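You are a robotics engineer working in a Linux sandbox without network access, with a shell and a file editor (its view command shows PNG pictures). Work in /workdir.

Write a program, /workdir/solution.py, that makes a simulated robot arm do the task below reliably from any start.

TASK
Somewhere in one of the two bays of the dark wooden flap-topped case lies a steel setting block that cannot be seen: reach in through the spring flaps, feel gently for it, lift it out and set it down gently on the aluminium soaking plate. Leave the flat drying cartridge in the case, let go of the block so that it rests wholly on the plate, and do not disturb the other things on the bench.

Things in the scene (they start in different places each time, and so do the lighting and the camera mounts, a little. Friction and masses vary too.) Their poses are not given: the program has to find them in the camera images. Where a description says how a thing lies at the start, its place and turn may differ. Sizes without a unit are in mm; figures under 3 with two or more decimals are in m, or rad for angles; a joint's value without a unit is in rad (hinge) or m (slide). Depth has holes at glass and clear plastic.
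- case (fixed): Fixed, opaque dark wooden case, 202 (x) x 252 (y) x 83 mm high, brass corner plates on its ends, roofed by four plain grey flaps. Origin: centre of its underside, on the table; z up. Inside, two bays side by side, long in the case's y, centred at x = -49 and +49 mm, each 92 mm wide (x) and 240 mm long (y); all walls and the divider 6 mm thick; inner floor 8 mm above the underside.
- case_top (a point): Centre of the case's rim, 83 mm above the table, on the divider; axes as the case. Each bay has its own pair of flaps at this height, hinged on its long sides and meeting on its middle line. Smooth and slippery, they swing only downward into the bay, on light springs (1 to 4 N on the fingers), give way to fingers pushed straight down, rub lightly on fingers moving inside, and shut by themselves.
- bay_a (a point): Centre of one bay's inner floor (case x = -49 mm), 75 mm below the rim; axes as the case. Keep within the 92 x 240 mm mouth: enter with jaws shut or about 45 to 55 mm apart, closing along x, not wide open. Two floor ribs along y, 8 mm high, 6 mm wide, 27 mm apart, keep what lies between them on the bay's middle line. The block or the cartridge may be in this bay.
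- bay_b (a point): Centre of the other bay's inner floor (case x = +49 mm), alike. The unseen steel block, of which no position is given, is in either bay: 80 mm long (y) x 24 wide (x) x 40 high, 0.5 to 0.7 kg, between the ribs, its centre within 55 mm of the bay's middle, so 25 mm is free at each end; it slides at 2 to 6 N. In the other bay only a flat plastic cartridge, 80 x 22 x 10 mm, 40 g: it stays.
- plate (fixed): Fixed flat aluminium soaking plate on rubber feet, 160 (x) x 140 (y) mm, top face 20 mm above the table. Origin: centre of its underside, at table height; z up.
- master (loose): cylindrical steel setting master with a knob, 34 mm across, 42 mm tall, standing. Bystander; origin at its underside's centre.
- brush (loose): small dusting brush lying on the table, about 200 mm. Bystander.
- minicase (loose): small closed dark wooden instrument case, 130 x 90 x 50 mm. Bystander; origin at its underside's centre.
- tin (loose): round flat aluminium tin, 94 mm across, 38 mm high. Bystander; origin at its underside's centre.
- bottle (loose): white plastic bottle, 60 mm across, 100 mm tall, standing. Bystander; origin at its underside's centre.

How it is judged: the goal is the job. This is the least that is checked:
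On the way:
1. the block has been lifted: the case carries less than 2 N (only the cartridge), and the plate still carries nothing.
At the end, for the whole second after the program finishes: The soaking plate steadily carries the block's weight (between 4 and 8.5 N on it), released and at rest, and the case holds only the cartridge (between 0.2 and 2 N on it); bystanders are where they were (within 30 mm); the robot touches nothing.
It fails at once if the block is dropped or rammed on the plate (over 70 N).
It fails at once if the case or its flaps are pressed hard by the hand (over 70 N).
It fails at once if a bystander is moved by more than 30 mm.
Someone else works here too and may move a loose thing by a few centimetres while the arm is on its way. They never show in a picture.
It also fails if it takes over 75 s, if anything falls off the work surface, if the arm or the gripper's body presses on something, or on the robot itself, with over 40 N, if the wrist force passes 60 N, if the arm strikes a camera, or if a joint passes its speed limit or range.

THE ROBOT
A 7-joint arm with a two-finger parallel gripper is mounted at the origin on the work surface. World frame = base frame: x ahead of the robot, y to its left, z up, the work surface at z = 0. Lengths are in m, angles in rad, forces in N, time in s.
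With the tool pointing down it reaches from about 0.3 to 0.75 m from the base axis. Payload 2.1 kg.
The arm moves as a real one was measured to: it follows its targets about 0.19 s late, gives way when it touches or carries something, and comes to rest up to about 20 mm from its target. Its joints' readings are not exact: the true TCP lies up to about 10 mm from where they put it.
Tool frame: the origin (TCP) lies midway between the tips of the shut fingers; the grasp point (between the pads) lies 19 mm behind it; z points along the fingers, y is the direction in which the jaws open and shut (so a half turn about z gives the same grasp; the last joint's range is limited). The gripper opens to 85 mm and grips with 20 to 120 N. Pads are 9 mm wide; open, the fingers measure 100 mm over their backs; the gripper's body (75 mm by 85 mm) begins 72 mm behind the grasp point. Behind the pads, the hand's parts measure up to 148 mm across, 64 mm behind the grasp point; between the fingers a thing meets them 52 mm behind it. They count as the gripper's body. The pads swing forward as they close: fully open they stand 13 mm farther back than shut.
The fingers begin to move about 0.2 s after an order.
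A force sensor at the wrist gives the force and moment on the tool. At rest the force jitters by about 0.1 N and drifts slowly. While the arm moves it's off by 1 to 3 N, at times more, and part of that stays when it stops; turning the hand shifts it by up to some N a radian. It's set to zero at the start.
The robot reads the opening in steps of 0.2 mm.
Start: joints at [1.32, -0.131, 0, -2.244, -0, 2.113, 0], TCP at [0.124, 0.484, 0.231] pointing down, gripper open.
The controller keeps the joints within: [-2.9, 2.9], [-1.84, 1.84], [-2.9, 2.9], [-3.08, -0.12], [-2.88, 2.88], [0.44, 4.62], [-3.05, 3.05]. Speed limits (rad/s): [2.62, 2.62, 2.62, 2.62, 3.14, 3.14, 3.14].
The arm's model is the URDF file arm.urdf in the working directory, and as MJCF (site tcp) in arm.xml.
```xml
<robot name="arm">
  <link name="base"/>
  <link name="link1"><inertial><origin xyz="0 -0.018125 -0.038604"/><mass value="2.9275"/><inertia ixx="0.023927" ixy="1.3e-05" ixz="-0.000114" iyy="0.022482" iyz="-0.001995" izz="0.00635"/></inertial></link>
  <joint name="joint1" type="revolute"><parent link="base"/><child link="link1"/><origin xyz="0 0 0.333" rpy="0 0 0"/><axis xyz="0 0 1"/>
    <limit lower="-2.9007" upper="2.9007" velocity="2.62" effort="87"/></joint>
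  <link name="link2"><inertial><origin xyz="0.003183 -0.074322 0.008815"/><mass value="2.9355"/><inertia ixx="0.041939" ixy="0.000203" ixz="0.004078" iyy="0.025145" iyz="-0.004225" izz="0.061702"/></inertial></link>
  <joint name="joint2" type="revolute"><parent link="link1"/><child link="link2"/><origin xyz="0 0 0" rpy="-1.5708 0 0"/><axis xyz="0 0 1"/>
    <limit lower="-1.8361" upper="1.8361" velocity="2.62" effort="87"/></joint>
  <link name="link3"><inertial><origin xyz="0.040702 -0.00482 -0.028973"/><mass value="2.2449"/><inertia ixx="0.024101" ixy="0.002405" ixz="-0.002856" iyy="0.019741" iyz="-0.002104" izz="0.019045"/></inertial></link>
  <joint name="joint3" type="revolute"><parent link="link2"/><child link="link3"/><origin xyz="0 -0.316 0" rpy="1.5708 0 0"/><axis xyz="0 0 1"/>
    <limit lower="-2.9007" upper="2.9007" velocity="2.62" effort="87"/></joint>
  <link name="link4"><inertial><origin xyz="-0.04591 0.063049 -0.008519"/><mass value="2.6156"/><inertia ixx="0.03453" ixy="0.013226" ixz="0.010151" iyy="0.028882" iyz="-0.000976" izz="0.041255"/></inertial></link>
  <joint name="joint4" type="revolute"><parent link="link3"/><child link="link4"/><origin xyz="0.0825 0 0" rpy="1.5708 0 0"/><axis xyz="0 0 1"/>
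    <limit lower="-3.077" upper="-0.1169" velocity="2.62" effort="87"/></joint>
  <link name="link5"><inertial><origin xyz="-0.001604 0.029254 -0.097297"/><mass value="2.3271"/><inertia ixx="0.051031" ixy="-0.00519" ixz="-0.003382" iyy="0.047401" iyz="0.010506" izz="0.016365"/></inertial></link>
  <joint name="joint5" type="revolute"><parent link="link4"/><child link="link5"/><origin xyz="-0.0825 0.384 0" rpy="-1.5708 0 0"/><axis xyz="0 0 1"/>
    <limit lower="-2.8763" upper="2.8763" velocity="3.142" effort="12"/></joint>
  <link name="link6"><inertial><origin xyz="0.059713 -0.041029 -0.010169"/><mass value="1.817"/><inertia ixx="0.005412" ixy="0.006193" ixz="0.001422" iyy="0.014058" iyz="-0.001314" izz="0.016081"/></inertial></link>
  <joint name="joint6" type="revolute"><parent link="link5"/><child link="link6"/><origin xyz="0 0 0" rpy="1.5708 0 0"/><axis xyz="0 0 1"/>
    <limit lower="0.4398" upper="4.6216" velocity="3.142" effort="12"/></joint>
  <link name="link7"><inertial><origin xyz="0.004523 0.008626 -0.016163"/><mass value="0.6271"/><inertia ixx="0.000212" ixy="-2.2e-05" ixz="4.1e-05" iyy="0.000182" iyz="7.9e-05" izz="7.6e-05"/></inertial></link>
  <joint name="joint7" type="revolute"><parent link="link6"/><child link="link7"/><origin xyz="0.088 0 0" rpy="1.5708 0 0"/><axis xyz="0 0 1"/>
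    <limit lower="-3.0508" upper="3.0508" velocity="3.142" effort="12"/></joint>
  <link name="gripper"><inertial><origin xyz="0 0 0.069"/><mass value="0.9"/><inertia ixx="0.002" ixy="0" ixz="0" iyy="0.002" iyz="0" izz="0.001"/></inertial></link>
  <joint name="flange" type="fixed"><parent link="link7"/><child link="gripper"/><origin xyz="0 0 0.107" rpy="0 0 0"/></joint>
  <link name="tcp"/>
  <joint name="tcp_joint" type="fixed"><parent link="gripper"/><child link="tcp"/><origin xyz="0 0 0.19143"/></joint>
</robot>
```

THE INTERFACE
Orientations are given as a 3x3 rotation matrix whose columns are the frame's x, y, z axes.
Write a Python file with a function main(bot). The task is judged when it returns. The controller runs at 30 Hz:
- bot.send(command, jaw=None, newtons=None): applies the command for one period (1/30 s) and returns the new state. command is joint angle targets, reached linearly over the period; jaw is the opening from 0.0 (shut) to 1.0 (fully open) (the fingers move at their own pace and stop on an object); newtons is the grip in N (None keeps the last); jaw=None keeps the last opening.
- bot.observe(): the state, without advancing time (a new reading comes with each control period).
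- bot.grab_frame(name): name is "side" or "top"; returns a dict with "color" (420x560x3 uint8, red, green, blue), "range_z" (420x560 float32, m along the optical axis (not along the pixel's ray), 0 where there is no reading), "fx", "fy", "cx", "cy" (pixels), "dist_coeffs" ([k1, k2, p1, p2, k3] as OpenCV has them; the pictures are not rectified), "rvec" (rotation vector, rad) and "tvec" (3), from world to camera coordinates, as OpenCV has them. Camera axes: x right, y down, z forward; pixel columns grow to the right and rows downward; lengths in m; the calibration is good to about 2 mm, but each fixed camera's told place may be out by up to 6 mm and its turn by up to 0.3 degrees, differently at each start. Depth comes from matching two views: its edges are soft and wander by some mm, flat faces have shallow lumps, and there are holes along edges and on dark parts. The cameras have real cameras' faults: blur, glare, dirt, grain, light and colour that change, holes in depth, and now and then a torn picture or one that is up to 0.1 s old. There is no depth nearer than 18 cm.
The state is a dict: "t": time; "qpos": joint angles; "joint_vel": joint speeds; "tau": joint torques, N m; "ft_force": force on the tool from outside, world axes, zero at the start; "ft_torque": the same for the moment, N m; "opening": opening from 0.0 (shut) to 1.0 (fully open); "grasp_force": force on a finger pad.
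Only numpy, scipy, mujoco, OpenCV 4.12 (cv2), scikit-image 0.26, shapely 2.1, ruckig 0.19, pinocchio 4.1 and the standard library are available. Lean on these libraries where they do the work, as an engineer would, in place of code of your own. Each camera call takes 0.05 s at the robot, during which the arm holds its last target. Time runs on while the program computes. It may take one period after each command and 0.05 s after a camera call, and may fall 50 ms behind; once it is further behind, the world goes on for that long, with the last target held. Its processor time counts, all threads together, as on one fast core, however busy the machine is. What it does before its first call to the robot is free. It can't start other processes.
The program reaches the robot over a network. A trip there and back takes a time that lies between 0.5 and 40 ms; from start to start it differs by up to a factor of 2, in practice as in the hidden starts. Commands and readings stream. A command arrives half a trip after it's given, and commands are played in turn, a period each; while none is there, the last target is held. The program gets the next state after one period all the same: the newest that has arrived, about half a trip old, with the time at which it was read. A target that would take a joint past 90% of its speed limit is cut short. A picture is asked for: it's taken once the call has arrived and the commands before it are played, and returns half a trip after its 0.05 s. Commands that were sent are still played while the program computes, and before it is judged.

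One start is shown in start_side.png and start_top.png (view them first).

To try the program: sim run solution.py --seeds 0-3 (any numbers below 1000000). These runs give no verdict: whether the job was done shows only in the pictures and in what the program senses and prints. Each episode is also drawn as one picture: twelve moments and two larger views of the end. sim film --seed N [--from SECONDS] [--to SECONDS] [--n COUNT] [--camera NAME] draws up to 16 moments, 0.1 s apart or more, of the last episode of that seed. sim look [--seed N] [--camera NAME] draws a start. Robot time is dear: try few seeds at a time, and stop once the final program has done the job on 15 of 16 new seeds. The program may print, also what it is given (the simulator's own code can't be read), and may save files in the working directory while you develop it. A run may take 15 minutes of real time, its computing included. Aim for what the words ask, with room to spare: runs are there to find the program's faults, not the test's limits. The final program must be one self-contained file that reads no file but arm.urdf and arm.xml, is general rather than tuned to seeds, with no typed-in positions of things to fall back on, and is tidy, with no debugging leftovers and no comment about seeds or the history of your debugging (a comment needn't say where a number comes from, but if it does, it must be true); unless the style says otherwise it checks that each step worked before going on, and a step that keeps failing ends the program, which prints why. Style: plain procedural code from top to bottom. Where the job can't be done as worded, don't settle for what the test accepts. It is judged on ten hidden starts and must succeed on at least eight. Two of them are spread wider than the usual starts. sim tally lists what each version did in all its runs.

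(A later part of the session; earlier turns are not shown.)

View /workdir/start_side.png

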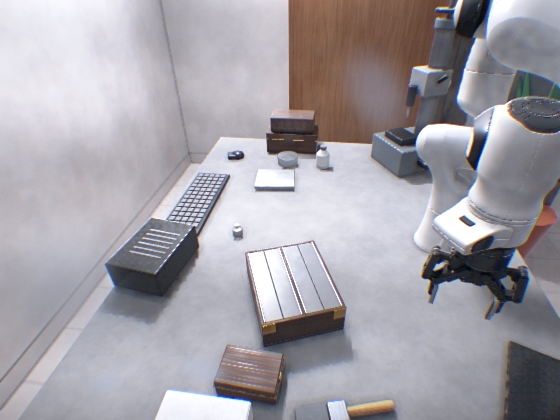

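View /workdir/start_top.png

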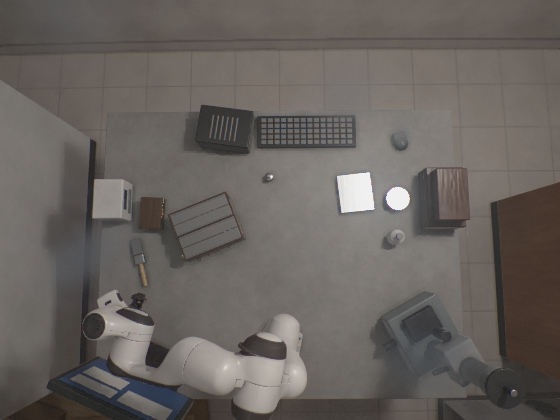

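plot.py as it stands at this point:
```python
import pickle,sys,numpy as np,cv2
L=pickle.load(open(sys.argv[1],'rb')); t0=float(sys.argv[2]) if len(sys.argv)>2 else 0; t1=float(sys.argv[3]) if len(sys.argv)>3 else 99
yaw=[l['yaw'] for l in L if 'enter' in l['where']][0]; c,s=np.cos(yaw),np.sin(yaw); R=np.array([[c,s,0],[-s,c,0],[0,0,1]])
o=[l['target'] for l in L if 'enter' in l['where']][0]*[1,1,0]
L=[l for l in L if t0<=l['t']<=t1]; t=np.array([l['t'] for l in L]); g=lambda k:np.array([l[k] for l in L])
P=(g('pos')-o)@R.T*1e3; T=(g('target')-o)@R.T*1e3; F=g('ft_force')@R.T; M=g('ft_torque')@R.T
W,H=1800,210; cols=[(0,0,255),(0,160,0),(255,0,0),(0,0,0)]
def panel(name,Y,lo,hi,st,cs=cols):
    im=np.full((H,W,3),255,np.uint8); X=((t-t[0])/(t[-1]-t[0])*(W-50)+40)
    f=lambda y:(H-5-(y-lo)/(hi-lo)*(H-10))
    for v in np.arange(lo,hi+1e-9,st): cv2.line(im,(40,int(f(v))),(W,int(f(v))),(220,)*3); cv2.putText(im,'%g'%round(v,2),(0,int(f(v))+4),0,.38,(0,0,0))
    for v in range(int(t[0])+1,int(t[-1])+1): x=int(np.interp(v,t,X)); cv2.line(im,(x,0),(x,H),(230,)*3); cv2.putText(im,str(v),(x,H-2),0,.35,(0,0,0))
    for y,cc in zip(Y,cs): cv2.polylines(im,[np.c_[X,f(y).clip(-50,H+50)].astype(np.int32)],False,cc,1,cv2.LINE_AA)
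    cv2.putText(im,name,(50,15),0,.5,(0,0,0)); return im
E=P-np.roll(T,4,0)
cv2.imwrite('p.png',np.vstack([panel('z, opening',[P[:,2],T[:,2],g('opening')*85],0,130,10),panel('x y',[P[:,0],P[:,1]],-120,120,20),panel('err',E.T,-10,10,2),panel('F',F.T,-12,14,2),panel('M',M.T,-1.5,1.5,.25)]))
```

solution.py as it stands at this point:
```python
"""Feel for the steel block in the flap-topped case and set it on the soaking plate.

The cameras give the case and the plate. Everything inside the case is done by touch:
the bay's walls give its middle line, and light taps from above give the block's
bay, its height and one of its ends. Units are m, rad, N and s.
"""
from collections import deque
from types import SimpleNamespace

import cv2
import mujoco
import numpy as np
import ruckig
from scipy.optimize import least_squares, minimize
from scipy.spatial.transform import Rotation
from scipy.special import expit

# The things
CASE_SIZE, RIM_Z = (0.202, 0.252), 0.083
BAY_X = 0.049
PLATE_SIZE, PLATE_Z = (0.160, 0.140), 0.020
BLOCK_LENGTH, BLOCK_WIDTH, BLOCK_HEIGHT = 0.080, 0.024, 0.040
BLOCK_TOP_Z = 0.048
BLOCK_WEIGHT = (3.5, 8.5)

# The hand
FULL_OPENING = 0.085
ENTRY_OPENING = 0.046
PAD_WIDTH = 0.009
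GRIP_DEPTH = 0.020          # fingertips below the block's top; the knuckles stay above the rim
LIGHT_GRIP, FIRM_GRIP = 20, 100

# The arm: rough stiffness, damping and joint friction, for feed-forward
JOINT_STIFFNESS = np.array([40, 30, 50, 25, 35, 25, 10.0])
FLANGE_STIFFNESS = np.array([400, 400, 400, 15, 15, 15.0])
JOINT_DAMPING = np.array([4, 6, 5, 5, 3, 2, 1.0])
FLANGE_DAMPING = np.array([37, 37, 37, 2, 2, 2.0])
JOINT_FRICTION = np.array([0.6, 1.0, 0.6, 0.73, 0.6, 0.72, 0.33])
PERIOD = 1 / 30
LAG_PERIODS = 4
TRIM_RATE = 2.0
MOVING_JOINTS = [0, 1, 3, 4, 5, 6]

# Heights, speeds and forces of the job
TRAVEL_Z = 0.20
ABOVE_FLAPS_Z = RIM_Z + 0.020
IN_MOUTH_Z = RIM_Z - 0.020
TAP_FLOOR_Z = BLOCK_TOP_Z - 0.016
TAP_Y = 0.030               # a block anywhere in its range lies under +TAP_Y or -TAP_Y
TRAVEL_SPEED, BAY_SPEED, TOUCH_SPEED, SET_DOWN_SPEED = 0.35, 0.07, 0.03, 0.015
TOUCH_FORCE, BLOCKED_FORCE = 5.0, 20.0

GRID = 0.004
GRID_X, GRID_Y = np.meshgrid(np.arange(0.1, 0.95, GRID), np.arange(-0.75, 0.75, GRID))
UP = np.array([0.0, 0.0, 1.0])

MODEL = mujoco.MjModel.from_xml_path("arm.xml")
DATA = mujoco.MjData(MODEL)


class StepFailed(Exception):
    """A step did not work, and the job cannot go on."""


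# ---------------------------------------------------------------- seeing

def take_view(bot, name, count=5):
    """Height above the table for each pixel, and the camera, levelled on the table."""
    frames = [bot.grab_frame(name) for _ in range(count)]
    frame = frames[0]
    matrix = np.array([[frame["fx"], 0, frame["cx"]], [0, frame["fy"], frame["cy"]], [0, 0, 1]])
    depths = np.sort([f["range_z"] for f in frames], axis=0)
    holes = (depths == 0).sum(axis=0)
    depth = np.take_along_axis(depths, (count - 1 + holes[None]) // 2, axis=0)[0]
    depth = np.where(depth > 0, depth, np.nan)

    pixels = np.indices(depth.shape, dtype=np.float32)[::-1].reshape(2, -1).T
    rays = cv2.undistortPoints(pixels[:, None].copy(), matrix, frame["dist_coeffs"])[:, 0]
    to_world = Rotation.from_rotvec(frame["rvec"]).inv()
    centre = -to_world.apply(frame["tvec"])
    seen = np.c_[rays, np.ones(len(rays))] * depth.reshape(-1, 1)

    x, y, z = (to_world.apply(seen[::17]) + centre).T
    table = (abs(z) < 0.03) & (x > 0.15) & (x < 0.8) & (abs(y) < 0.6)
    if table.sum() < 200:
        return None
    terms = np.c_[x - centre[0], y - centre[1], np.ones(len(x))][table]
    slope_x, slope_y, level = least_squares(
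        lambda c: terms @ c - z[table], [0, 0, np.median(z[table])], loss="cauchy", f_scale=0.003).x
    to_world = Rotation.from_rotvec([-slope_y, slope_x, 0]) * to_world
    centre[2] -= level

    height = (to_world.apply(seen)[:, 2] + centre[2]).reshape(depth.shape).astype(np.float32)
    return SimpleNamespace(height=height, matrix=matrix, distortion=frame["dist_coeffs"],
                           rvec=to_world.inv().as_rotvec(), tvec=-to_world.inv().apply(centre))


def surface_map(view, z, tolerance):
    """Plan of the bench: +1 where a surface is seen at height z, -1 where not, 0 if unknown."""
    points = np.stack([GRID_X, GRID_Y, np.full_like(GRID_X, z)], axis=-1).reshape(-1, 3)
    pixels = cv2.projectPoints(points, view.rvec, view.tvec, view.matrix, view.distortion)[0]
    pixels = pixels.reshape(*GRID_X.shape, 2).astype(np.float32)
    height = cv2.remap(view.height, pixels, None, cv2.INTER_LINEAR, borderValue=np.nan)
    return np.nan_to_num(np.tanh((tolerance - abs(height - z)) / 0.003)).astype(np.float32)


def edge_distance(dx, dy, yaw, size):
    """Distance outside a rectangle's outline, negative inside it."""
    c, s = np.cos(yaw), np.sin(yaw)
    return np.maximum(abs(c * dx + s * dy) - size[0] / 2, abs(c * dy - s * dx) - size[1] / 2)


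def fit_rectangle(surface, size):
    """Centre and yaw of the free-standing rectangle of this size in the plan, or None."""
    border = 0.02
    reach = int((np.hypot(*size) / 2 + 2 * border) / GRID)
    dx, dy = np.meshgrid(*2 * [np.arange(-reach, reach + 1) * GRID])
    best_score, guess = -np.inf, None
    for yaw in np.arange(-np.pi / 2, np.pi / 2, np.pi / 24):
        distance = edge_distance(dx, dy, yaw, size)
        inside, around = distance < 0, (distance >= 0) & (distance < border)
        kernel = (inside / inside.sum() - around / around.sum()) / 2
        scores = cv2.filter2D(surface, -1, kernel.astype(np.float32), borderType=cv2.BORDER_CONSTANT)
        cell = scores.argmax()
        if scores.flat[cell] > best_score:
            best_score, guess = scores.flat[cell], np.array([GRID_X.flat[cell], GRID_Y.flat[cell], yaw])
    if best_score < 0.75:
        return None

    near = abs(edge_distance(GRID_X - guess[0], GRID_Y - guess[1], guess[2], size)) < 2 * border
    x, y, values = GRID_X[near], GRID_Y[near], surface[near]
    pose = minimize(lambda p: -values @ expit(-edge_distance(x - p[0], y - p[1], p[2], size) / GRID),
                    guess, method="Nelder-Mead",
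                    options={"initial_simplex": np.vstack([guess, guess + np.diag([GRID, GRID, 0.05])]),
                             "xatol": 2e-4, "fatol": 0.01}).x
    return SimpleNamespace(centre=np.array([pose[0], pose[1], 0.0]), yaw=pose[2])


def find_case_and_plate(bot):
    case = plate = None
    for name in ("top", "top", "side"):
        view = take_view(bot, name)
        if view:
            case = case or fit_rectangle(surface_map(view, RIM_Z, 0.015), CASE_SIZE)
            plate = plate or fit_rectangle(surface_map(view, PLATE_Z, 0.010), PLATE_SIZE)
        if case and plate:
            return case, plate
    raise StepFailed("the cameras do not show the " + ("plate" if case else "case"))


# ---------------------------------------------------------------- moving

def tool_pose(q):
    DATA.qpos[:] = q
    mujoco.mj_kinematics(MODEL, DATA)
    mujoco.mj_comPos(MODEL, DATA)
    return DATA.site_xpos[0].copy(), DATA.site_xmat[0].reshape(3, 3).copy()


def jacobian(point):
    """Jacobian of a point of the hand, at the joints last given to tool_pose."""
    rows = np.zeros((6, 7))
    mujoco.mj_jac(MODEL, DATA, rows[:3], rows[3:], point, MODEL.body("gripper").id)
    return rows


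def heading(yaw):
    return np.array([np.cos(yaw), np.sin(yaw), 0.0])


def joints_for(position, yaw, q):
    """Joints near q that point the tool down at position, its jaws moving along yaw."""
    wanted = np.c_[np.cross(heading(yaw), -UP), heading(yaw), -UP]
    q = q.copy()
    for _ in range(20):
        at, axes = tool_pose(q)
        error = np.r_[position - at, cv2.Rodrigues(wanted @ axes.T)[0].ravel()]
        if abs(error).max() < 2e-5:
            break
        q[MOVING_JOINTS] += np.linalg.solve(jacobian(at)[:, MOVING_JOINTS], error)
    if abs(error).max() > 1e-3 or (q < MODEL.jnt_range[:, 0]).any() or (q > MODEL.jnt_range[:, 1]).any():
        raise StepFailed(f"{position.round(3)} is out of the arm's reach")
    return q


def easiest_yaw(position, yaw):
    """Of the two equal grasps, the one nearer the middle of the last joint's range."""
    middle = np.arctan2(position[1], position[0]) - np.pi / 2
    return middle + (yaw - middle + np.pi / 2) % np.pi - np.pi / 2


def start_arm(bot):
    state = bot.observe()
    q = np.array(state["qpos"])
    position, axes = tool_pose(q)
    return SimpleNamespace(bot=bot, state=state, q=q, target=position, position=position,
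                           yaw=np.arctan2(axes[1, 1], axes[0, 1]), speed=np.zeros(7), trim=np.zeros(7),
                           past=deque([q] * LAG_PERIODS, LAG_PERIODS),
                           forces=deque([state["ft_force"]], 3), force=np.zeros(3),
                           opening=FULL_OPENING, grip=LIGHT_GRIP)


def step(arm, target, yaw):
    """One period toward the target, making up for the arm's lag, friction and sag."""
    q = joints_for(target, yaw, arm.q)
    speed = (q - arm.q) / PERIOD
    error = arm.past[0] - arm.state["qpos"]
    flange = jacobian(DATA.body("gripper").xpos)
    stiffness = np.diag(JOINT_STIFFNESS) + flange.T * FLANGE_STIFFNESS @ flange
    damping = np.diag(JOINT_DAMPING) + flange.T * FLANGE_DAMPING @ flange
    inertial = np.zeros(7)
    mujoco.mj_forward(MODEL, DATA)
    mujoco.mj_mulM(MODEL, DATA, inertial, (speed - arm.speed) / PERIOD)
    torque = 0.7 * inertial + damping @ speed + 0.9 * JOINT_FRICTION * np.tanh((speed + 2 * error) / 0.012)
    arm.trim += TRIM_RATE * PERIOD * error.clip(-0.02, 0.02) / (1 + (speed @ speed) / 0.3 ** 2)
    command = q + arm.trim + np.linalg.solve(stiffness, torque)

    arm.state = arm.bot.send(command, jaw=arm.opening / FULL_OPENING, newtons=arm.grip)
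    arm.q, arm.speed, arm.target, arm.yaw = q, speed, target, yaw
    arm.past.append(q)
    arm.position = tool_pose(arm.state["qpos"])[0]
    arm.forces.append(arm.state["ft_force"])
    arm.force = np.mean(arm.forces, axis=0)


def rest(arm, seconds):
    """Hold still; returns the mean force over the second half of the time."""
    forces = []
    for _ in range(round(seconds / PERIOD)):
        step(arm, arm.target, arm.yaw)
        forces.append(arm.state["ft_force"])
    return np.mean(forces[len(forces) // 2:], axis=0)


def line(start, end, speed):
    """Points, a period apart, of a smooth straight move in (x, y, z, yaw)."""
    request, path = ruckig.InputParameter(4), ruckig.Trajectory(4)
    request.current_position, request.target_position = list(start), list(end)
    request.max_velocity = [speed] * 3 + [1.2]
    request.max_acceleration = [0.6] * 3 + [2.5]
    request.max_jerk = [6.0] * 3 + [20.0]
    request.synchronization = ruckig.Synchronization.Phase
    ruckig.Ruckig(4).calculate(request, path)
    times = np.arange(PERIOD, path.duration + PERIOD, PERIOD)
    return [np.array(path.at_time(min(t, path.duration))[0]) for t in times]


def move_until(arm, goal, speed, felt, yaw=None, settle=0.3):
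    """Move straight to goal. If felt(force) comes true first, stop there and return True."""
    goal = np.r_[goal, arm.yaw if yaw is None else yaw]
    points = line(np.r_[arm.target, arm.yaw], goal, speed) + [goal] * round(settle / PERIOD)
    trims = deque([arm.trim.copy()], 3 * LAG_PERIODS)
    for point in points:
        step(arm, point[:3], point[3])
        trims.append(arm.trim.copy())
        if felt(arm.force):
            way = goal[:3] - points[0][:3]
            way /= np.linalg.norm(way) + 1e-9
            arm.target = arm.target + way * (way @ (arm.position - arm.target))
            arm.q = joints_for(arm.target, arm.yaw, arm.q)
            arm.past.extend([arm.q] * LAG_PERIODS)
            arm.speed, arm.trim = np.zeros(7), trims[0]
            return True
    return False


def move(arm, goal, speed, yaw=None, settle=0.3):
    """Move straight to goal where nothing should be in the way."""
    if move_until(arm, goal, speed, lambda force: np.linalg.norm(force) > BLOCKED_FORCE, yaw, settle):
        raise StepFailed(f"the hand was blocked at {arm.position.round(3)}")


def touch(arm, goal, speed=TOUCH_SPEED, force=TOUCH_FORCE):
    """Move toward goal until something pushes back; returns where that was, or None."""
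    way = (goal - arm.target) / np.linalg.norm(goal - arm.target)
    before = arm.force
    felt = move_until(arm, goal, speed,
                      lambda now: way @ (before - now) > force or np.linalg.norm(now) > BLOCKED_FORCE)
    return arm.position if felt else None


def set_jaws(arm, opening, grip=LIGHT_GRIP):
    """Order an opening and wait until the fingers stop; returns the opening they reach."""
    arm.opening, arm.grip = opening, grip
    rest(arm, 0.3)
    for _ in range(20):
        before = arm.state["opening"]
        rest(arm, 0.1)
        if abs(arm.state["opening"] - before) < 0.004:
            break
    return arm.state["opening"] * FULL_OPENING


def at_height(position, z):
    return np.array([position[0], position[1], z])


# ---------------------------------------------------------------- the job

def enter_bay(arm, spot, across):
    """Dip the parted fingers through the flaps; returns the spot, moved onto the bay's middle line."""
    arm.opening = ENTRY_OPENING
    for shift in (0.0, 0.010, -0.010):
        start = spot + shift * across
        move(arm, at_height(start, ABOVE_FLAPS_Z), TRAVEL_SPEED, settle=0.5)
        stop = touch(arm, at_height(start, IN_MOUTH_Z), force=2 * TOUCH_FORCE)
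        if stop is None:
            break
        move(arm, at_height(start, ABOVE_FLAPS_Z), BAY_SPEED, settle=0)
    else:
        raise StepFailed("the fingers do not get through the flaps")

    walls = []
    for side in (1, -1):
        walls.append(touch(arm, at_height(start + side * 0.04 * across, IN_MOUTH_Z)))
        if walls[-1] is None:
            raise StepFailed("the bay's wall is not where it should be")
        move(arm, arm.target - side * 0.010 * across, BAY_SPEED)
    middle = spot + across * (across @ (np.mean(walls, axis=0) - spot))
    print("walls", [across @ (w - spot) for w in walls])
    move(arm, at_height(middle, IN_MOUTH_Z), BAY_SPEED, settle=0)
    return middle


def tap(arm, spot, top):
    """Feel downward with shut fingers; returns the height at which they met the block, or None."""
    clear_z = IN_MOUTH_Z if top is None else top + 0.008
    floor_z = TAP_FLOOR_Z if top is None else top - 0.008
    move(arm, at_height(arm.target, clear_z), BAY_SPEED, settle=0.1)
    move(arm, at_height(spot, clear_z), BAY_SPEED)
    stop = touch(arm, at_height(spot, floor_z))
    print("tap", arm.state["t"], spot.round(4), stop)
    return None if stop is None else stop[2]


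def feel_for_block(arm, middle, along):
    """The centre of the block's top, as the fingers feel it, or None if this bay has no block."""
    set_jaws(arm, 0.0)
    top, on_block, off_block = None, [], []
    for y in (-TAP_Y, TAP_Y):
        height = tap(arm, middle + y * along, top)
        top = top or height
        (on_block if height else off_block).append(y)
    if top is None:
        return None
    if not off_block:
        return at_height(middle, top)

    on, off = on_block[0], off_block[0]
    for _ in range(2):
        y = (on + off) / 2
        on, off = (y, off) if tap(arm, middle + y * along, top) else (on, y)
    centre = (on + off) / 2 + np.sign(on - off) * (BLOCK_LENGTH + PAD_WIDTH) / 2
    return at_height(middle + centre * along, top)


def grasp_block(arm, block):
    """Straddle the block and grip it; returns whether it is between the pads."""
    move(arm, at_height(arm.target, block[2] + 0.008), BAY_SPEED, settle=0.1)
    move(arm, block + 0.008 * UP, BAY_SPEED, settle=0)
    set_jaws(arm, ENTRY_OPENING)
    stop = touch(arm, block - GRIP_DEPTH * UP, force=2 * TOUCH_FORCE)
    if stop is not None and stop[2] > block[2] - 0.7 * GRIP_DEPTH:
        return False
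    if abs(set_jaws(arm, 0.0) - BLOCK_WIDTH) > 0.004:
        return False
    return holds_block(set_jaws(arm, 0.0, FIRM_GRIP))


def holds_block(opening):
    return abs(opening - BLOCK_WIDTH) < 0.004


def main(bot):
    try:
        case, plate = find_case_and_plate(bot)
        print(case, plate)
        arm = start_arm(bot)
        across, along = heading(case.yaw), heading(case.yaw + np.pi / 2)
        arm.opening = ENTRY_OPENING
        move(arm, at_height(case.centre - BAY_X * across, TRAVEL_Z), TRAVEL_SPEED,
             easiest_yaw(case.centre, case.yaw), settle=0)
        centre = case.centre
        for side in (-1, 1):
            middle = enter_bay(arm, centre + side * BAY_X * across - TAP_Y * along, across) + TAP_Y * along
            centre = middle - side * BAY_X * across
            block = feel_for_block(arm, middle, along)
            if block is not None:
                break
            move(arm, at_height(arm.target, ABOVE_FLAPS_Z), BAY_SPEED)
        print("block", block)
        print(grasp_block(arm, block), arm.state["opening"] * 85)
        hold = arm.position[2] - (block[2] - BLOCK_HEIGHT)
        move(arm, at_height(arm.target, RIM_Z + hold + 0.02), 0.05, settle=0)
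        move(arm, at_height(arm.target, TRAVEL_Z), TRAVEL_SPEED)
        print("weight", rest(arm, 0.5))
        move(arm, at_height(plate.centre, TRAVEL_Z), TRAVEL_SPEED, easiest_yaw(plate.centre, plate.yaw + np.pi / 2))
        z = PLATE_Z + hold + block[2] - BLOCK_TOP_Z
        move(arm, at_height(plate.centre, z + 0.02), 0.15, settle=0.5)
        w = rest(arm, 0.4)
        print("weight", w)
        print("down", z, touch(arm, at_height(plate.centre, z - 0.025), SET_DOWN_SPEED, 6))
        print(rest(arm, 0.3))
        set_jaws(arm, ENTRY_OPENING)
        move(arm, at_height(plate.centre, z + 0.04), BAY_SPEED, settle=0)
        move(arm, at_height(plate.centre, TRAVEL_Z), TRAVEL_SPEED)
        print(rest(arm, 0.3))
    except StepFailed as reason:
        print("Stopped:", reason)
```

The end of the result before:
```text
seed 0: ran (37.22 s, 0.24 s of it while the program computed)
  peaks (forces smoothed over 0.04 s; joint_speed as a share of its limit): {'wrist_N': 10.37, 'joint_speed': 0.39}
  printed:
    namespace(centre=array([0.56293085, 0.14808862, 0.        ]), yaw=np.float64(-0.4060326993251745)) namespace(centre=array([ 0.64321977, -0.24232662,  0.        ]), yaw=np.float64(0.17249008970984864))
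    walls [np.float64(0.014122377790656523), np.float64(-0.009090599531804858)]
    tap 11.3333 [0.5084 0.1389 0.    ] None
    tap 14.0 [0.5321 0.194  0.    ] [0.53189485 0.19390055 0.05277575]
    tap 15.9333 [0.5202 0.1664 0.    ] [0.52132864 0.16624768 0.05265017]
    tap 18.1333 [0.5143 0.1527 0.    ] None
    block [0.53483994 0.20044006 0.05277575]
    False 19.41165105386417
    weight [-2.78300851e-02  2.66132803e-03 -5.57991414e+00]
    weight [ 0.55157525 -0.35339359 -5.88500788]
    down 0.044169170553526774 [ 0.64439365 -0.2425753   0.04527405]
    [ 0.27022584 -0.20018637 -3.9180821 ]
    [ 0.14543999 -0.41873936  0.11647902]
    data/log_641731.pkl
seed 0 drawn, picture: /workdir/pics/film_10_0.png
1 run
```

```bash
cd /workdir; python3 plot.py data/log_641731.pkl 4
```

View /workdir/p.png

View /workdir/pics/film_10_0.png

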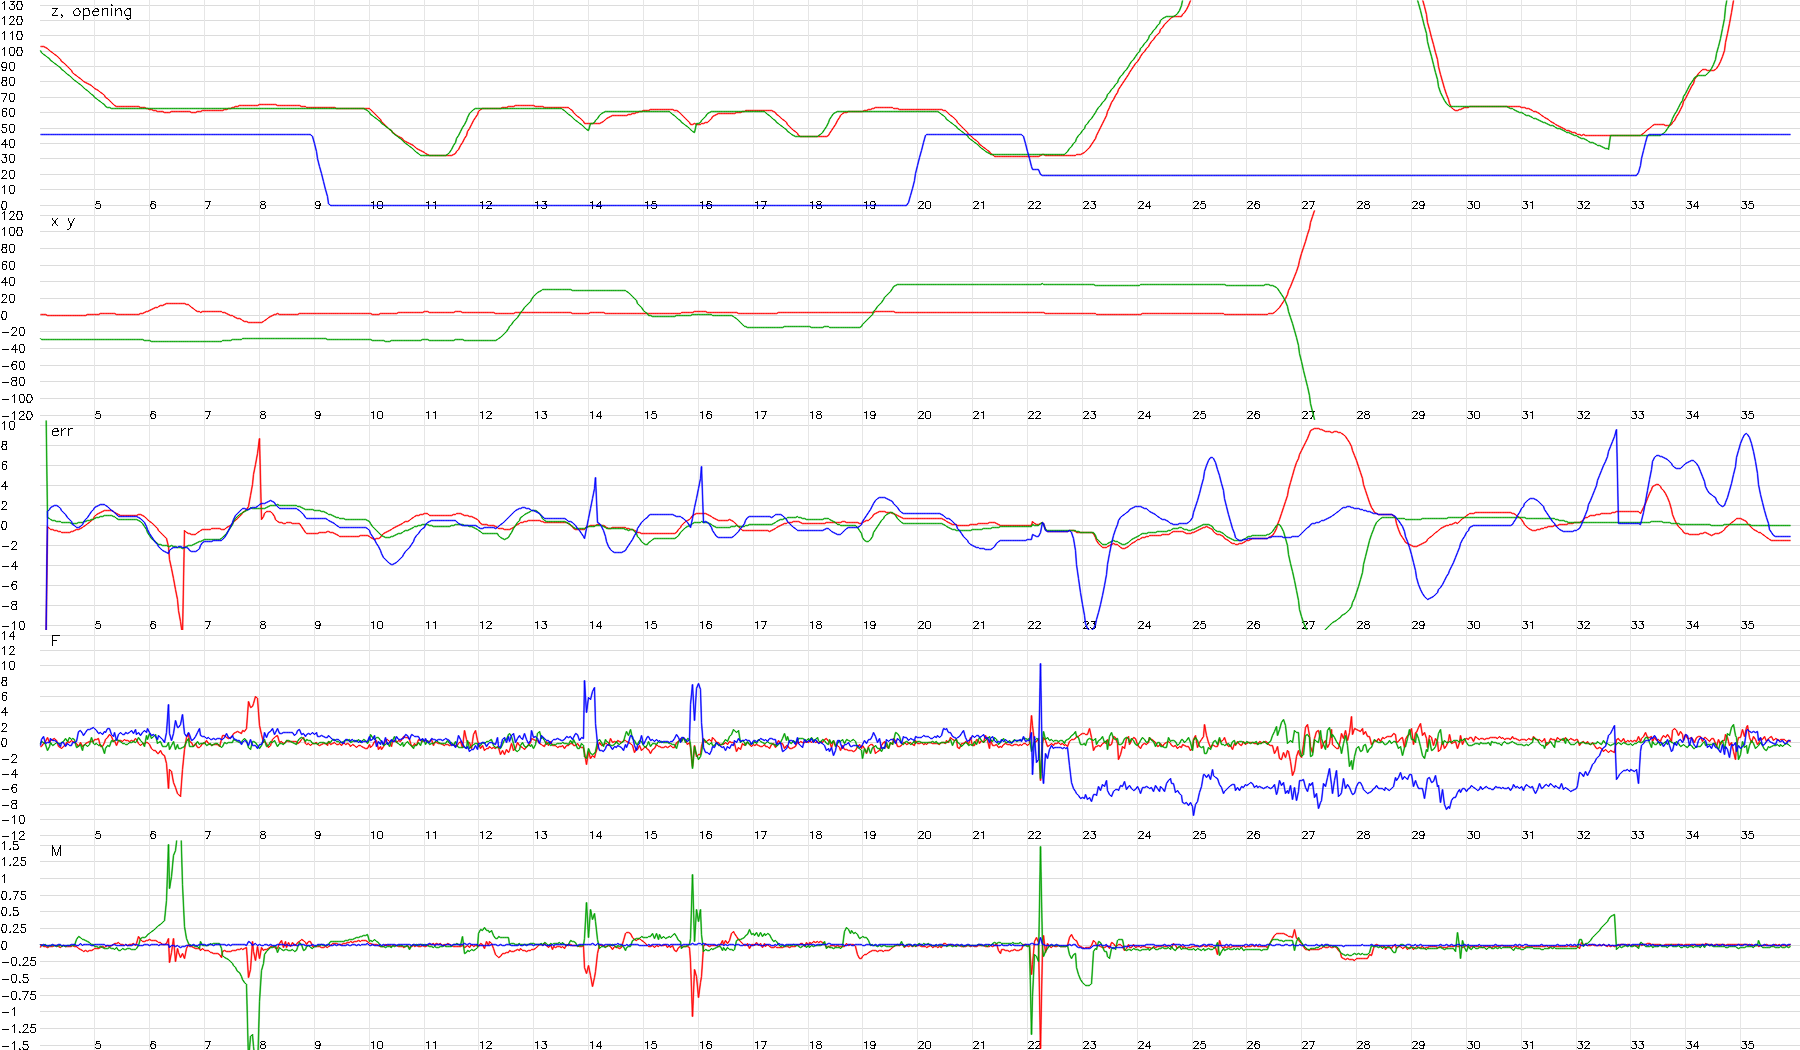

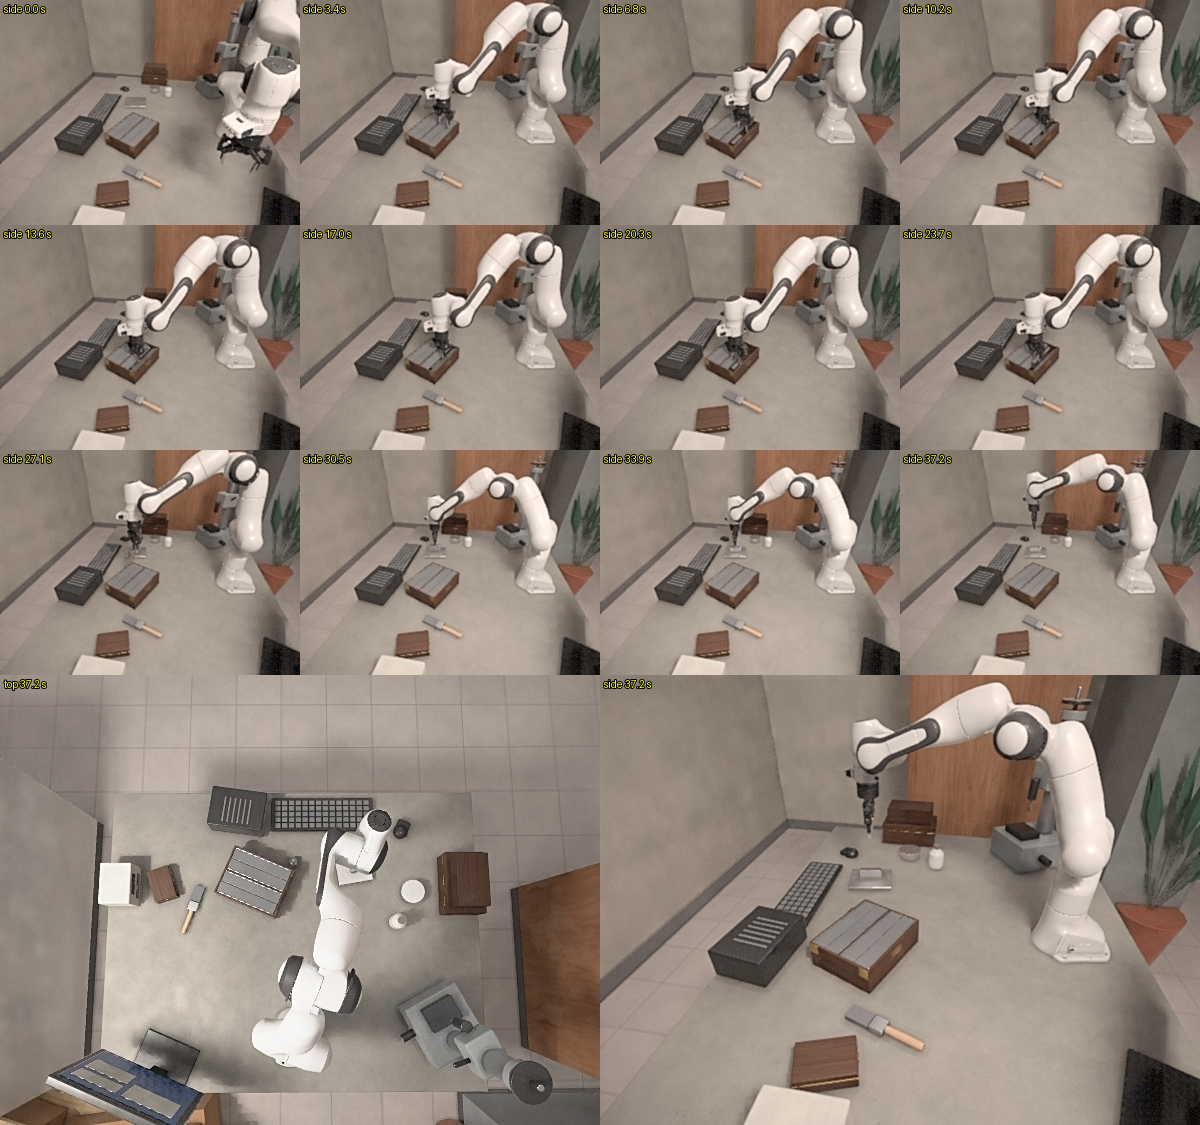

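```bash
cd /workdir; python3 - <<'E'
s=open('solution.py').read()
head=s[:s.index("# The things")]
seeing=s[s.index("# ---------------------------------------------------------------- seeing"):s.index("# ---------------------------------------------------------------- moving")]
kin=s[s.index("# ---------------------------------------------------------------- moving"):s.index("def start_arm")]
head=head.replace("from scipy.optimize","from scipy import ndimage\nfrom scipy.optimize")
consts='''# The things
CASE_SIZE, RIM_Z = (0.202, 0.252), 0.083
BAY_X = 0.049
PLATE_SIZE, PLATE_Z = (0.160, 0.140), 0.020
BLOCK_LENGTH, BLOCK_WIDTH, BLOCK_HEIGHT = 0.080, 0.024, 0.040
BLOCK_TOP_Z, CARTRIDGE_TOP_Z = 0.048, 0.018
BLOCK_WEIGHT = 6.0

# The hand
FULL_OPENING, ENTRY_OPENING = 0.085, 0.046
PAD_WIDTH = 0.009
GRIP_DEPTH = 0.020          # fingertips below the block's top; the knuckles stay above the rim
LIGHT_GRIP, FIRM_GRIP = 20, 60
JAW_SPEED = 0.04

# The arm: rough stiffness, damping and joint friction, for feed-forward
JOINT_STIFFNESS = np.array([40, 30, 50, 25, 35, 25, 10.0])
FLANGE_STIFFNESS = np.array([400, 400, 400, 15, 15, 15.0])
JOINT_DAMPING = np.array([4, 6, 5, 5, 3, 2, 1.0])
FLANGE_DAMPING = np.array([37, 37, 37, 2, 2, 2.0])
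JOINT_FRICTION = np.array([0.6, 1.0, 0.6, 0.73, 0.6, 0.72, 0.33])
PERIOD = 1 / 30
LAG_PERIODS = 3             # how late the arm follows, with feed-forward
TRIM_RATE = 2.0             # integral gain on the joints' error, 1/s
MOVING_JOINTS = [0, 1, 3, 4, 5, 6]

# The job
TRAVEL_Z = 0.18
ABOVE_FLAPS_Z = RIM_Z + 0.020
IN_MOUTH_Z = RIM_Z - 0.020
TAP_Y = 0.030               # a block anywhere in its range lies under +TAP_Y or -TAP_Y
TRAVEL_SPEED, BAY_SPEED, TOUCH_SPEED, SET_DOWN_SPEED = 0.35, 0.06, 0.03, 0.015
TOUCH_FORCE, BLOCKED_FORCE = 5.0, 20.0
LAST_TRY_TIME = 38.0        # a search begun later would not finish in time

# The plan of the bench, in which things are looked for
GRID = 0.004
GRID_X, GRID_Y = np.meshgrid(np.arange(0.1, 0.95, GRID), np.arange(-0.75, 0.75, GRID))

UP = np.array([0.0, 0.0, 1.0])
MODEL = mujoco.MjModel.from_xml_path("arm.xml")
DATA = mujoco.MjData(MODEL)


class StepFailed(Exception):
    """A step did not work, and the job cannot go on."""


'''
seeing+='''def block_seen_on_plate(bot, plate):
    """Whether something of the block's height and size stands wholly within the plate's outline."""
    outside = edge_distance(GRID_X - plate.centre[0], GRID_Y - plate.centre[1], plate.yaw, PLATE_SIZE)
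    for name in ("top", "side"):
        view = take_view(bot, name)
        if view:
            blobs, count = ndimage.label(surface_map(view, PLATE_Z + BLOCK_HEIGHT, BLOCK_HEIGHT / 2) > 0)
            for label in range(1, count + 1):
                cells = outside[blobs == label]
                if cells.max() < 0 and cells.size * GRID ** 2 > BLOCK_LENGTH * BLOCK_WIDTH / 3:
                    return True
    return False


'''
rest='''def at_height(position, z):
    return np.array([position[0], position[1], z])


def start_arm(bot):
    """The record of the arm that every move reads and updates."""
    state = bot.observe()
    q = np.array(state["qpos"])
    position, axes = tool_pose(q)
    return SimpleNamespace(
        bot=bot, state=state, position=position, force=np.zeros(3), forces=deque(maxlen=3),
        target=position, yaw=np.arctan2(axes[1, 1], axes[0, 1]),
        q=q, speed=np.zeros(7), past=deque([q] * LAG_PERIODS, LAG_PERIODS), trim=np.zeros(7),
        opening=FULL_OPENING, grip=LIGHT_GRIP, load=0.0)


def step(arm, target, yaw):
    """One period toward the target, making up for the arm's lag, friction and sag."""
    q = joints_for(target, yaw, arm.q)
    speed = (q - arm.q) / PERIOD
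    error = arm.past[0] - arm.state["qpos"]
    flange = jacobian(DATA.body("gripper").xpos)
    stiffness = np.diag(JOINT_STIFFNESS) + flange.T * FLANGE_STIFFNESS @ flange
    damping = np.diag(JOINT_DAMPING) + flange.T * FLANGE_DAMPING @ flange
    inertial = np.zeros(7)
    mujoco.mj_forward(MODEL, DATA)
    mujoco.mj_mulM(MODEL, DATA, inertial, (speed - arm.speed) / PERIOD)
    friction = JOINT_FRICTION * np.tanh((speed + 2 * error) / 0.012)
    torque = 0.7 * inertial + damping @ speed + 0.9 * friction + arm.load * flange[2]
    # The trim fades out at speed, where the error is mostly lag.
    arm.trim += TRIM_RATE * PERIOD * error.clip(-0.02, 0.02) / (1 + (speed @ speed) / 0.3 ** 2)
    command = q + arm.trim + np.linalg.solve(stiffness, torque)

    arm.state = arm.bot.send(command, jaw=arm.opening / FULL_OPENING, newtons=arm.grip)
    arm.q, arm.speed, arm.target, arm.yaw = q, speed, target, yaw
    arm.past.append(q)
    arm.position = tool_pose(arm.state["qpos"])[0]
    arm.forces.append(arm.state["ft_force"])
    arm.force = np.mean(arm.forces, axis=0)


def rest(arm, seconds):
    """Hold still; returns the mean force over the second half of the time."""
    forces = []
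    for _ in range(round(seconds / PERIOD)):
        step(arm, arm.target, arm.yaw)
        forces.append(arm.state["ft_force"])
    return np.mean(forces[len(forces) // 2:], axis=0)


def smooth_path(start, end, speed, settle):
    """Points, a period apart, from start to end (three lengths and a yaw), then a pause there."""
    request, path = ruckig.InputParameter(4), ruckig.Trajectory(4)
    request.current_position, request.target_position = list(start), list(end)
    request.max_velocity = [speed] * 3 + [1.2]
    request.max_acceleration = [0.6] * 3 + [2.5]
    request.max_jerk = [6.0] * 3 + [20.0]
    request.synchronization = ruckig.Synchronization.Phase
    ruckig.Ruckig(4).calculate(request, path)
    times = np.arange(0, path.duration + settle + PERIOD, PERIOD) + PERIOD
    return np.array([path.at_time(min(t, path.duration))[0] for t in times])


def follow(arm, points, felt=None):
    """Follow (x, y, z, yaw) points. If felt(force) comes true, stop pressing and return True."""
    way = points[-1, :3] - arm.target
    way /= np.linalg.norm(way) + 1e-9
    trims = deque(maxlen=12)
    for point in points:
        trims.append(arm.trim.copy())
        step(arm, point[:3], point[3])
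        touched = felt is not None and felt(arm.force)
        if touched or np.linalg.norm(arm.force) > BLOCKED_FORCE:
            arm.target = arm.target + way * (way @ (arm.position - arm.target))
            arm.q = joints_for(arm.target, arm.yaw, arm.q)
            arm.past.extend([arm.q] * LAG_PERIODS)
            arm.speed, arm.trim = np.zeros(7), trims[0]
            if not touched:
                rest(arm, 0.3)
                raise StepFailed(f"the hand was blocked at {arm.position.round(3)}")
            return True
    return False


def move(arm, goal, speed=BAY_SPEED, settle=0.2):
    """Move straight to goal, where nothing should be in the way."""
    follow(arm, smooth_path(np.r_[arm.target, arm.yaw], np.r_[goal, arm.yaw], speed, settle))


def travel(arm, goal, yaw):
    """Swing round the base to goal, turning the hand to yaw."""
    radius = 0.5
    ends = [[radius * np.arctan2(p[1], p[0]), np.hypot(p[0], p[1]), p[2], turn]
            for p, turn in ((arm.target, arm.yaw), (goal, yaw))]
    arc, reach, z, turn = smooth_path(*ends, TRAVEL_SPEED, 0).T
    follow(arm, np.c_[reach * np.cos(arc / radius), reach * np.sin(arc / radius), z, turn])


def touch(arm, goal, speed=TOUCH_SPEED, force=TOUCH_FORCE):
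    """Move toward goal until something pushes back; returns where that was, or None."""
    way = (goal - arm.target) / np.linalg.norm(goal - arm.target)
    before = arm.force
    points = smooth_path(np.r_[arm.target, arm.yaw], np.r_[goal, arm.yaw], speed, 0.25)
    return arm.position if follow(arm, points, lambda now: way @ (before - now) > force) else None


def set_jaws(arm, opening, speed=JAW_SPEED):
    """Ease the jaws to an opening; returns the opening at which they stop."""
    count = int(abs(opening - arm.opening) / (speed * PERIOD)) + 1
    for order in np.linspace(arm.opening, opening, count + 1)[1:]:
        arm.opening = order
        step(arm, arm.target, arm.yaw)
    rest(arm, 0.4)
    return arm.state["opening"] * FULL_OPENING


def holds_block(arm):
    """Whether the jaws stand at the block's width, less what the fingers flex under the grip."""
    return -0.006 < arm.state["opening"] * FULL_OPENING - BLOCK_WIDTH < 0.003


# ---------------------------------------------------------------- the steps of the job

def enter_bay(arm, spot, across):
    """Dip the parted fingers through the flaps at spot, shifting across if they land on the rim."""
    arm.opening = ENTRY_OPENING
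    for shift in (0.0, 0.010, -0.010):
        start = spot + shift * across
        move(arm, at_height(start, ABOVE_FLAPS_Z), TRAVEL_SPEED, settle=0.4)
        if touch(arm, at_height(start, IN_MOUTH_Z), force=1.5 * TOUCH_FORCE) is None:
            return
        move(arm, at_height(start, ABOVE_FLAPS_Z), settle=0)
    raise StepFailed("the fingers do not get through the flaps")


def centre_in_bay(arm, across):
    """Touch the bay's two long sides and go midway between them; returns that point."""
    start = arm.target
    for _ in range(2):
        walls = []
        for side in (1, -1):
            wall = touch(arm, start + side * 0.035 * across)
            if wall is None:
                raise StepFailed("the bay's side is not where it should be")
            walls.append(across @ (wall - start))
            move(arm, arm.target - side * 0.008 * across)
        middle = start + np.mean(walls) * across
        move(arm, middle, settle=0)
        if 0.012 < walls[0] - walls[1] < 0.040:
            return middle
    raise StepFailed("the bay does not feel as wide as it should")


def tap(arm, spot, top):
    """Feel downward with shut fingers; returns the height of the block's top if it is there.

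    top is the height at which an earlier tap met the block, or None.
    """
    if top is None:
        clear_z, least_z = IN_MOUTH_Z, (BLOCK_TOP_Z + CARTRIDGE_TOP_Z) / 2
    else:
        clear_z, least_z = top + 0.008, top - 0.005
    move(arm, at_height(arm.target, clear_z), settle=0.1)
    move(arm, at_height(spot, clear_z))
    stop = touch(arm, at_height(spot, least_z - 0.005))
    return stop[2] if stop is not None and stop[2] > least_z else None


def feel_for_block(arm, middle, along):
    """The centre of the block's top, as the fingers feel it, or None if this bay has no block."""
    if set_jaws(arm, 0.0, 4 * JAW_SPEED) > 0.004:
        raise StepFailed("the jaws do not shut inside the bay")
    top, on, off = None, None, 2 * TAP_Y
    for y in (-TAP_Y, TAP_Y):
        height = tap(arm, middle + y * along, top)
        if height is None:
            off = y
        else:
            top, on = height, y
    if top is None:
        return None

    # One end of the block lies between on and off: close in on it.
    while abs(on - off) > 0.016:
        y = (on + off) / 2
        if tap(arm, middle + y * along, top) is None:
            off = y
        else:
            on = y
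    centre = (on + off) / 2 + np.sign(on - off) * (BLOCK_LENGTH + PAD_WIDTH) / 2
    return at_height(middle + centre * along, top)


def grasp_block(arm, block):
    """Straddle the block and grip it; returns whether it is between the pads."""
    move(arm, at_height(arm.target, block[2] + 0.008), settle=0.1)
    move(arm, block + 0.008 * UP, settle=0)
    set_jaws(arm, ENTRY_OPENING, 2 * JAW_SPEED)
    stop = touch(arm, block - GRIP_DEPTH * UP, force=1.5 * TOUCH_FORCE)
    if stop is not None and stop[2] > block[2] - 0.7 * GRIP_DEPTH:
        return False
    set_jaws(arm, BLOCK_WIDTH - 0.006)
    if not holds_block(arm):
        return False
    arm.grip = FIRM_GRIP
    set_jaws(arm, 0.0)
    return holds_block(arm)


def lift_block(arm):
    """Draw the block out through the flaps; returns whether the hand carries it."""
    unloaded = rest(arm, 0.2)
    arm.load = BLOCK_WEIGHT
    move(arm, at_height(arm.target, ABOVE_FLAPS_Z + BLOCK_HEIGHT - GRIP_DEPTH), settle=0)
    move(arm, at_height(arm.target, TRAVEL_Z), TRAVEL_SPEED / 2, settle=0)
    print("weight", unloaded, rest(arm, 0.2), arm.state["opening"] * 85)
    return holds_block(arm)


def fetch_block(arm, case):
    """Search the bays in turn and lift the block out.

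    Returns the height of the fingertips, as the joints read it, were the held block on the table.
    """
    across, along = heading(case.yaw), heading(case.yaw + np.pi / 2)
    side, centre = -1, case.centre
    arm.opening = ENTRY_OPENING
    travel(arm, at_height(centre + side * BAY_X * across, TRAVEL_Z), easiest_yaw(centre, case.yaw))
    empty_hand = rest(arm, 0.6)
    trouble = "no block was felt in either bay"
    while arm.state["t"] < LAST_TRY_TIME:
        enter_bay(arm, centre + side * BAY_X * across - TAP_Y * along, across)
        middle = centre_in_bay(arm, across) + TAP_Y * along
        centre = middle - side * BAY_X * across
        block = feel_for_block(arm, middle, along)
        if block is None:
            side = -side
        elif grasp_block(arm, block):
            table_z = arm.position[2] - (BLOCK_TOP_Z - BLOCK_HEIGHT)
            weight = (empty_hand - lift_block(arm))[2]
            if holds_block(arm):
                if weight < BLOCK_WEIGHT / 3:
                    raise StepFailed(f"what was lifted weighs only {weight:.1f} N")
                print(f"Lifted the block: {weight:.1f} N.")
                return table_z
            trouble = "the block slips out of the grip"
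        else:
            trouble = "the block was felt but could not be gripped"
            arm.grip = LIGHT_GRIP
            set_jaws(arm, ENTRY_OPENING, 2 * JAW_SPEED)
        arm.load, arm.grip = 0.0, LIGHT_GRIP
        move(arm, at_height(arm.target, ABOVE_FLAPS_Z), settle=0.1)
    raise StepFailed(trouble)


def set_block_down(arm, plate, table_z):
    """Lower the block onto the plate's middle, lengthwise, until the plate carries it, and let go."""
    seated = at_height(plate.centre, table_z + PLATE_Z)
    travel(arm, at_height(seated, TRAVEL_Z), easiest_yaw(seated, plate.yaw + np.pi / 2))
    move(arm, seated + 0.020 * UP, TRAVEL_SPEED / 2, settle=0.5)
    if not holds_block(arm):
        raise StepFailed("the block was lost on the way to the plate")
    stop = touch(arm, seated - 0.025 * UP, SET_DOWN_SPEED, 0.8 * BLOCK_WEIGHT)
    if stop is None or abs(stop[2] - seated[2]) > 0.012:
        raise StepFailed("the block did not meet the plate at the expected height")
    arm.load, arm.grip = 0.0, LIGHT_GRIP
    rest(arm, 0.3)
    if set_jaws(arm, ENTRY_OPENING) < ENTRY_OPENING - 0.005:
        raise StepFailed("the jaws do not open to let go of the block")
    move(arm, arm.target + 2 * GRIP_DEPTH * UP, settle=0)
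    move(arm, at_height(arm.target, TRAVEL_Z), TRAVEL_SPEED, settle=0)


def main(bot):
    try:
        case, plate = find_case_and_plate(bot)
        arm = start_arm(bot)
        home, home_yaw = arm.target, arm.yaw
        table_z = fetch_block(arm, case)
        set_block_down(arm, plate, table_z)
        travel(arm, home, home_yaw)
        rest(arm, 0.3)
        if not block_seen_on_plate(bot, plate):
            raise StepFailed("the cameras do not show the block wholly on the plate")
        print("Done: the block rests on the plate.")
    except StepFailed as reason:
        print(f"Stopped: {reason}.")
'''
a=rest.index('def lift_block'); b=rest.index('def fetch_block')
rest=rest[:a]+'''def lift_block(arm):
    """Draw the block out through the flaps; returns the force on the hand once it is clear."""
    arm.load = BLOCK_WEIGHT
    move(arm, at_height(arm.target, ABOVE_FLAPS_Z + BLOCK_HEIGHT - GRIP_DEPTH), settle=0)
    move(arm, at_height(arm.target, TRAVEL_Z), TRAVEL_SPEED / 2, settle=0)
    return rest(arm, 0.6)


'''+rest[b:]
open('solution.py','w').write(head+consts+seeing+kin+rest)
E
cat > mkdev.sh <<'E'
cat solution.py > dev.py
cat >> dev.py <<'F'

import pickle as _p, sys as _s
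_log=[]; _step=step; _main=main; _touch=touch; _find=find_case_and_plate; _views=[]; _tv=take_view
def _where(f):
    names=[]
    while f and f.f_code.co_name!='main': names.append(f.f_code.co_name); f=f.f_back
    return names[::-1]
def step(arm,target,yaw):
    _step(arm,target,yaw)
    _log.append(dict(arm.state,target=target.copy(),pos=arm.position.copy(),yaw=yaw,where='/'.join(_where(_s._getframe(1))),R=tool_pose(arm.state['qpos'])[1]))
def take_view(*a):
    v=_tv(*a); _views.append(v); return v
def find_case_and_plate(bot):
    global _c,_pl
    _c,_pl=_find(bot); print('case',(_c.centre[:2]*1e3).round(),round(_c.yaw,2),'plate',(_pl.centre[:2]*1e3).round(),round(_pl.yaw,2)); return _c,_pl
_out=[]
def touch(arm,*a,**k):
    r=_touch(arm,*a,**k); d=arm.position-_c.centre; n=_s._getframe(1).f_code.co_name[:5]
    _out.append('%s%s(%.0f,%.0f,%.0f)'%(n,'-' if r is None else '+',d@heading(_c.yaw)*1e3,d@heading(_c.yaw+np.pi/2)*1e3,d[2]*1e3) if n!='set_b' else 'down z %.1f vs %.1f'%(d[2]*1e3,a[0][2]*1e3+25)); return r
def main(bot):
    try: _main(bot)
    finally:
        print(' '.join(_out))
        n='data/log_%d_%d.pkl'%(_c.centre[0]*1e3,_c.centre[1]*1e3); _p.dump(_log,open(n,'wb')); _p.dump((_views,_c,_pl),open(n+'v','wb')); print(n)
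F
E
sh mkdev.sh; sim run dev.py --seeds 1-3
```

```text
seed 1: ran (56.84 s, 0.33 s of it while the program computed)
  peaks (forces smoothed over 0.04 s; joint_speed as a share of its limit): {'wrist_N': 9.74, 'joint_speed': 0.43}
  printed:
    case [ 594. -185.] 0.12 plate [603. 242.] -0.09
    Lifted the block: 5.1 N.
    Done: the block rests on the plate.
    enter-(-46,-31,60) centr+(-24,-28,61) centr+(-47,-30,65) tap-(-35,-30,27) tap-(-36,30,27) enter-(63,-30,62) centr+(74,-28,62) centr+(51,-31,65) tap-(63,-30,27) tap+(64,31,54) tap+(63,-1,54) tap+(64,-15,54) grasp-(62,22,31) down z 45.2 vs 45.3
    data/log_593_-185.pkl
seed 2: ran (57.61 s, 0.34 s of it while the program computed)
  peaks (forces smoothed over 0.04 s; joint_speed as a share of its limit): {'wrist_N': 10.14, 'joint_speed': 0.28}
  printed:
    case [562. 152.] -0.28 plate [ 465. -287.] -0.82
    Lifted the block: 5.8 N.
    Done: the block rests on the plate.
    enter-(-48,-29,62) centr+(-31,-32,61) centr+(-55,-29,65) tap-(-43,-30,27) tap-(-43,30,27) enter-(55,-30,62) centr+(67,-28,62) centr+(44,-30,65) tap-(56,-30,27) tap+(56,31,53) tap+(57,-1,53) tap+(56,-14,53) grasp-(55,22,31) down z 44.6 vs 45.1
    data/log_561_152.pkl
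seed 3: ran (40.81 s, 0.28 s of it while the program computed)
  peaks (forces smoothed over 0.04 s; joint_speed as a share of its limit): {'wrist_N': 11.92, 'joint_speed': 0.28}
  printed:
    case [ 548. -133.] 0.15 plate [568. 277.] -0.38
    Lifted the block: 6.0 N.
    Done: the block rests on the plate.
    enter-(-48,-31,62) centr+(-31,-30,61) centr+(-55,-31,65) tap+(-42,-30,52) tap-(-42,31,44) tap+(-42,-2,52) tap+(-41,16,52) grasp-(-43,-22,30) down z 45.6 vs 44.6
    data/log_548_-133.pkl
seed 1 drawn, picture: /workdir/pics/film_13_1.png
seed 2 drawn, picture: /workdir/pics/film_13_2.png
seed 3 drawn, picture: /workdir/pics/film_13_3.png
3 run
```

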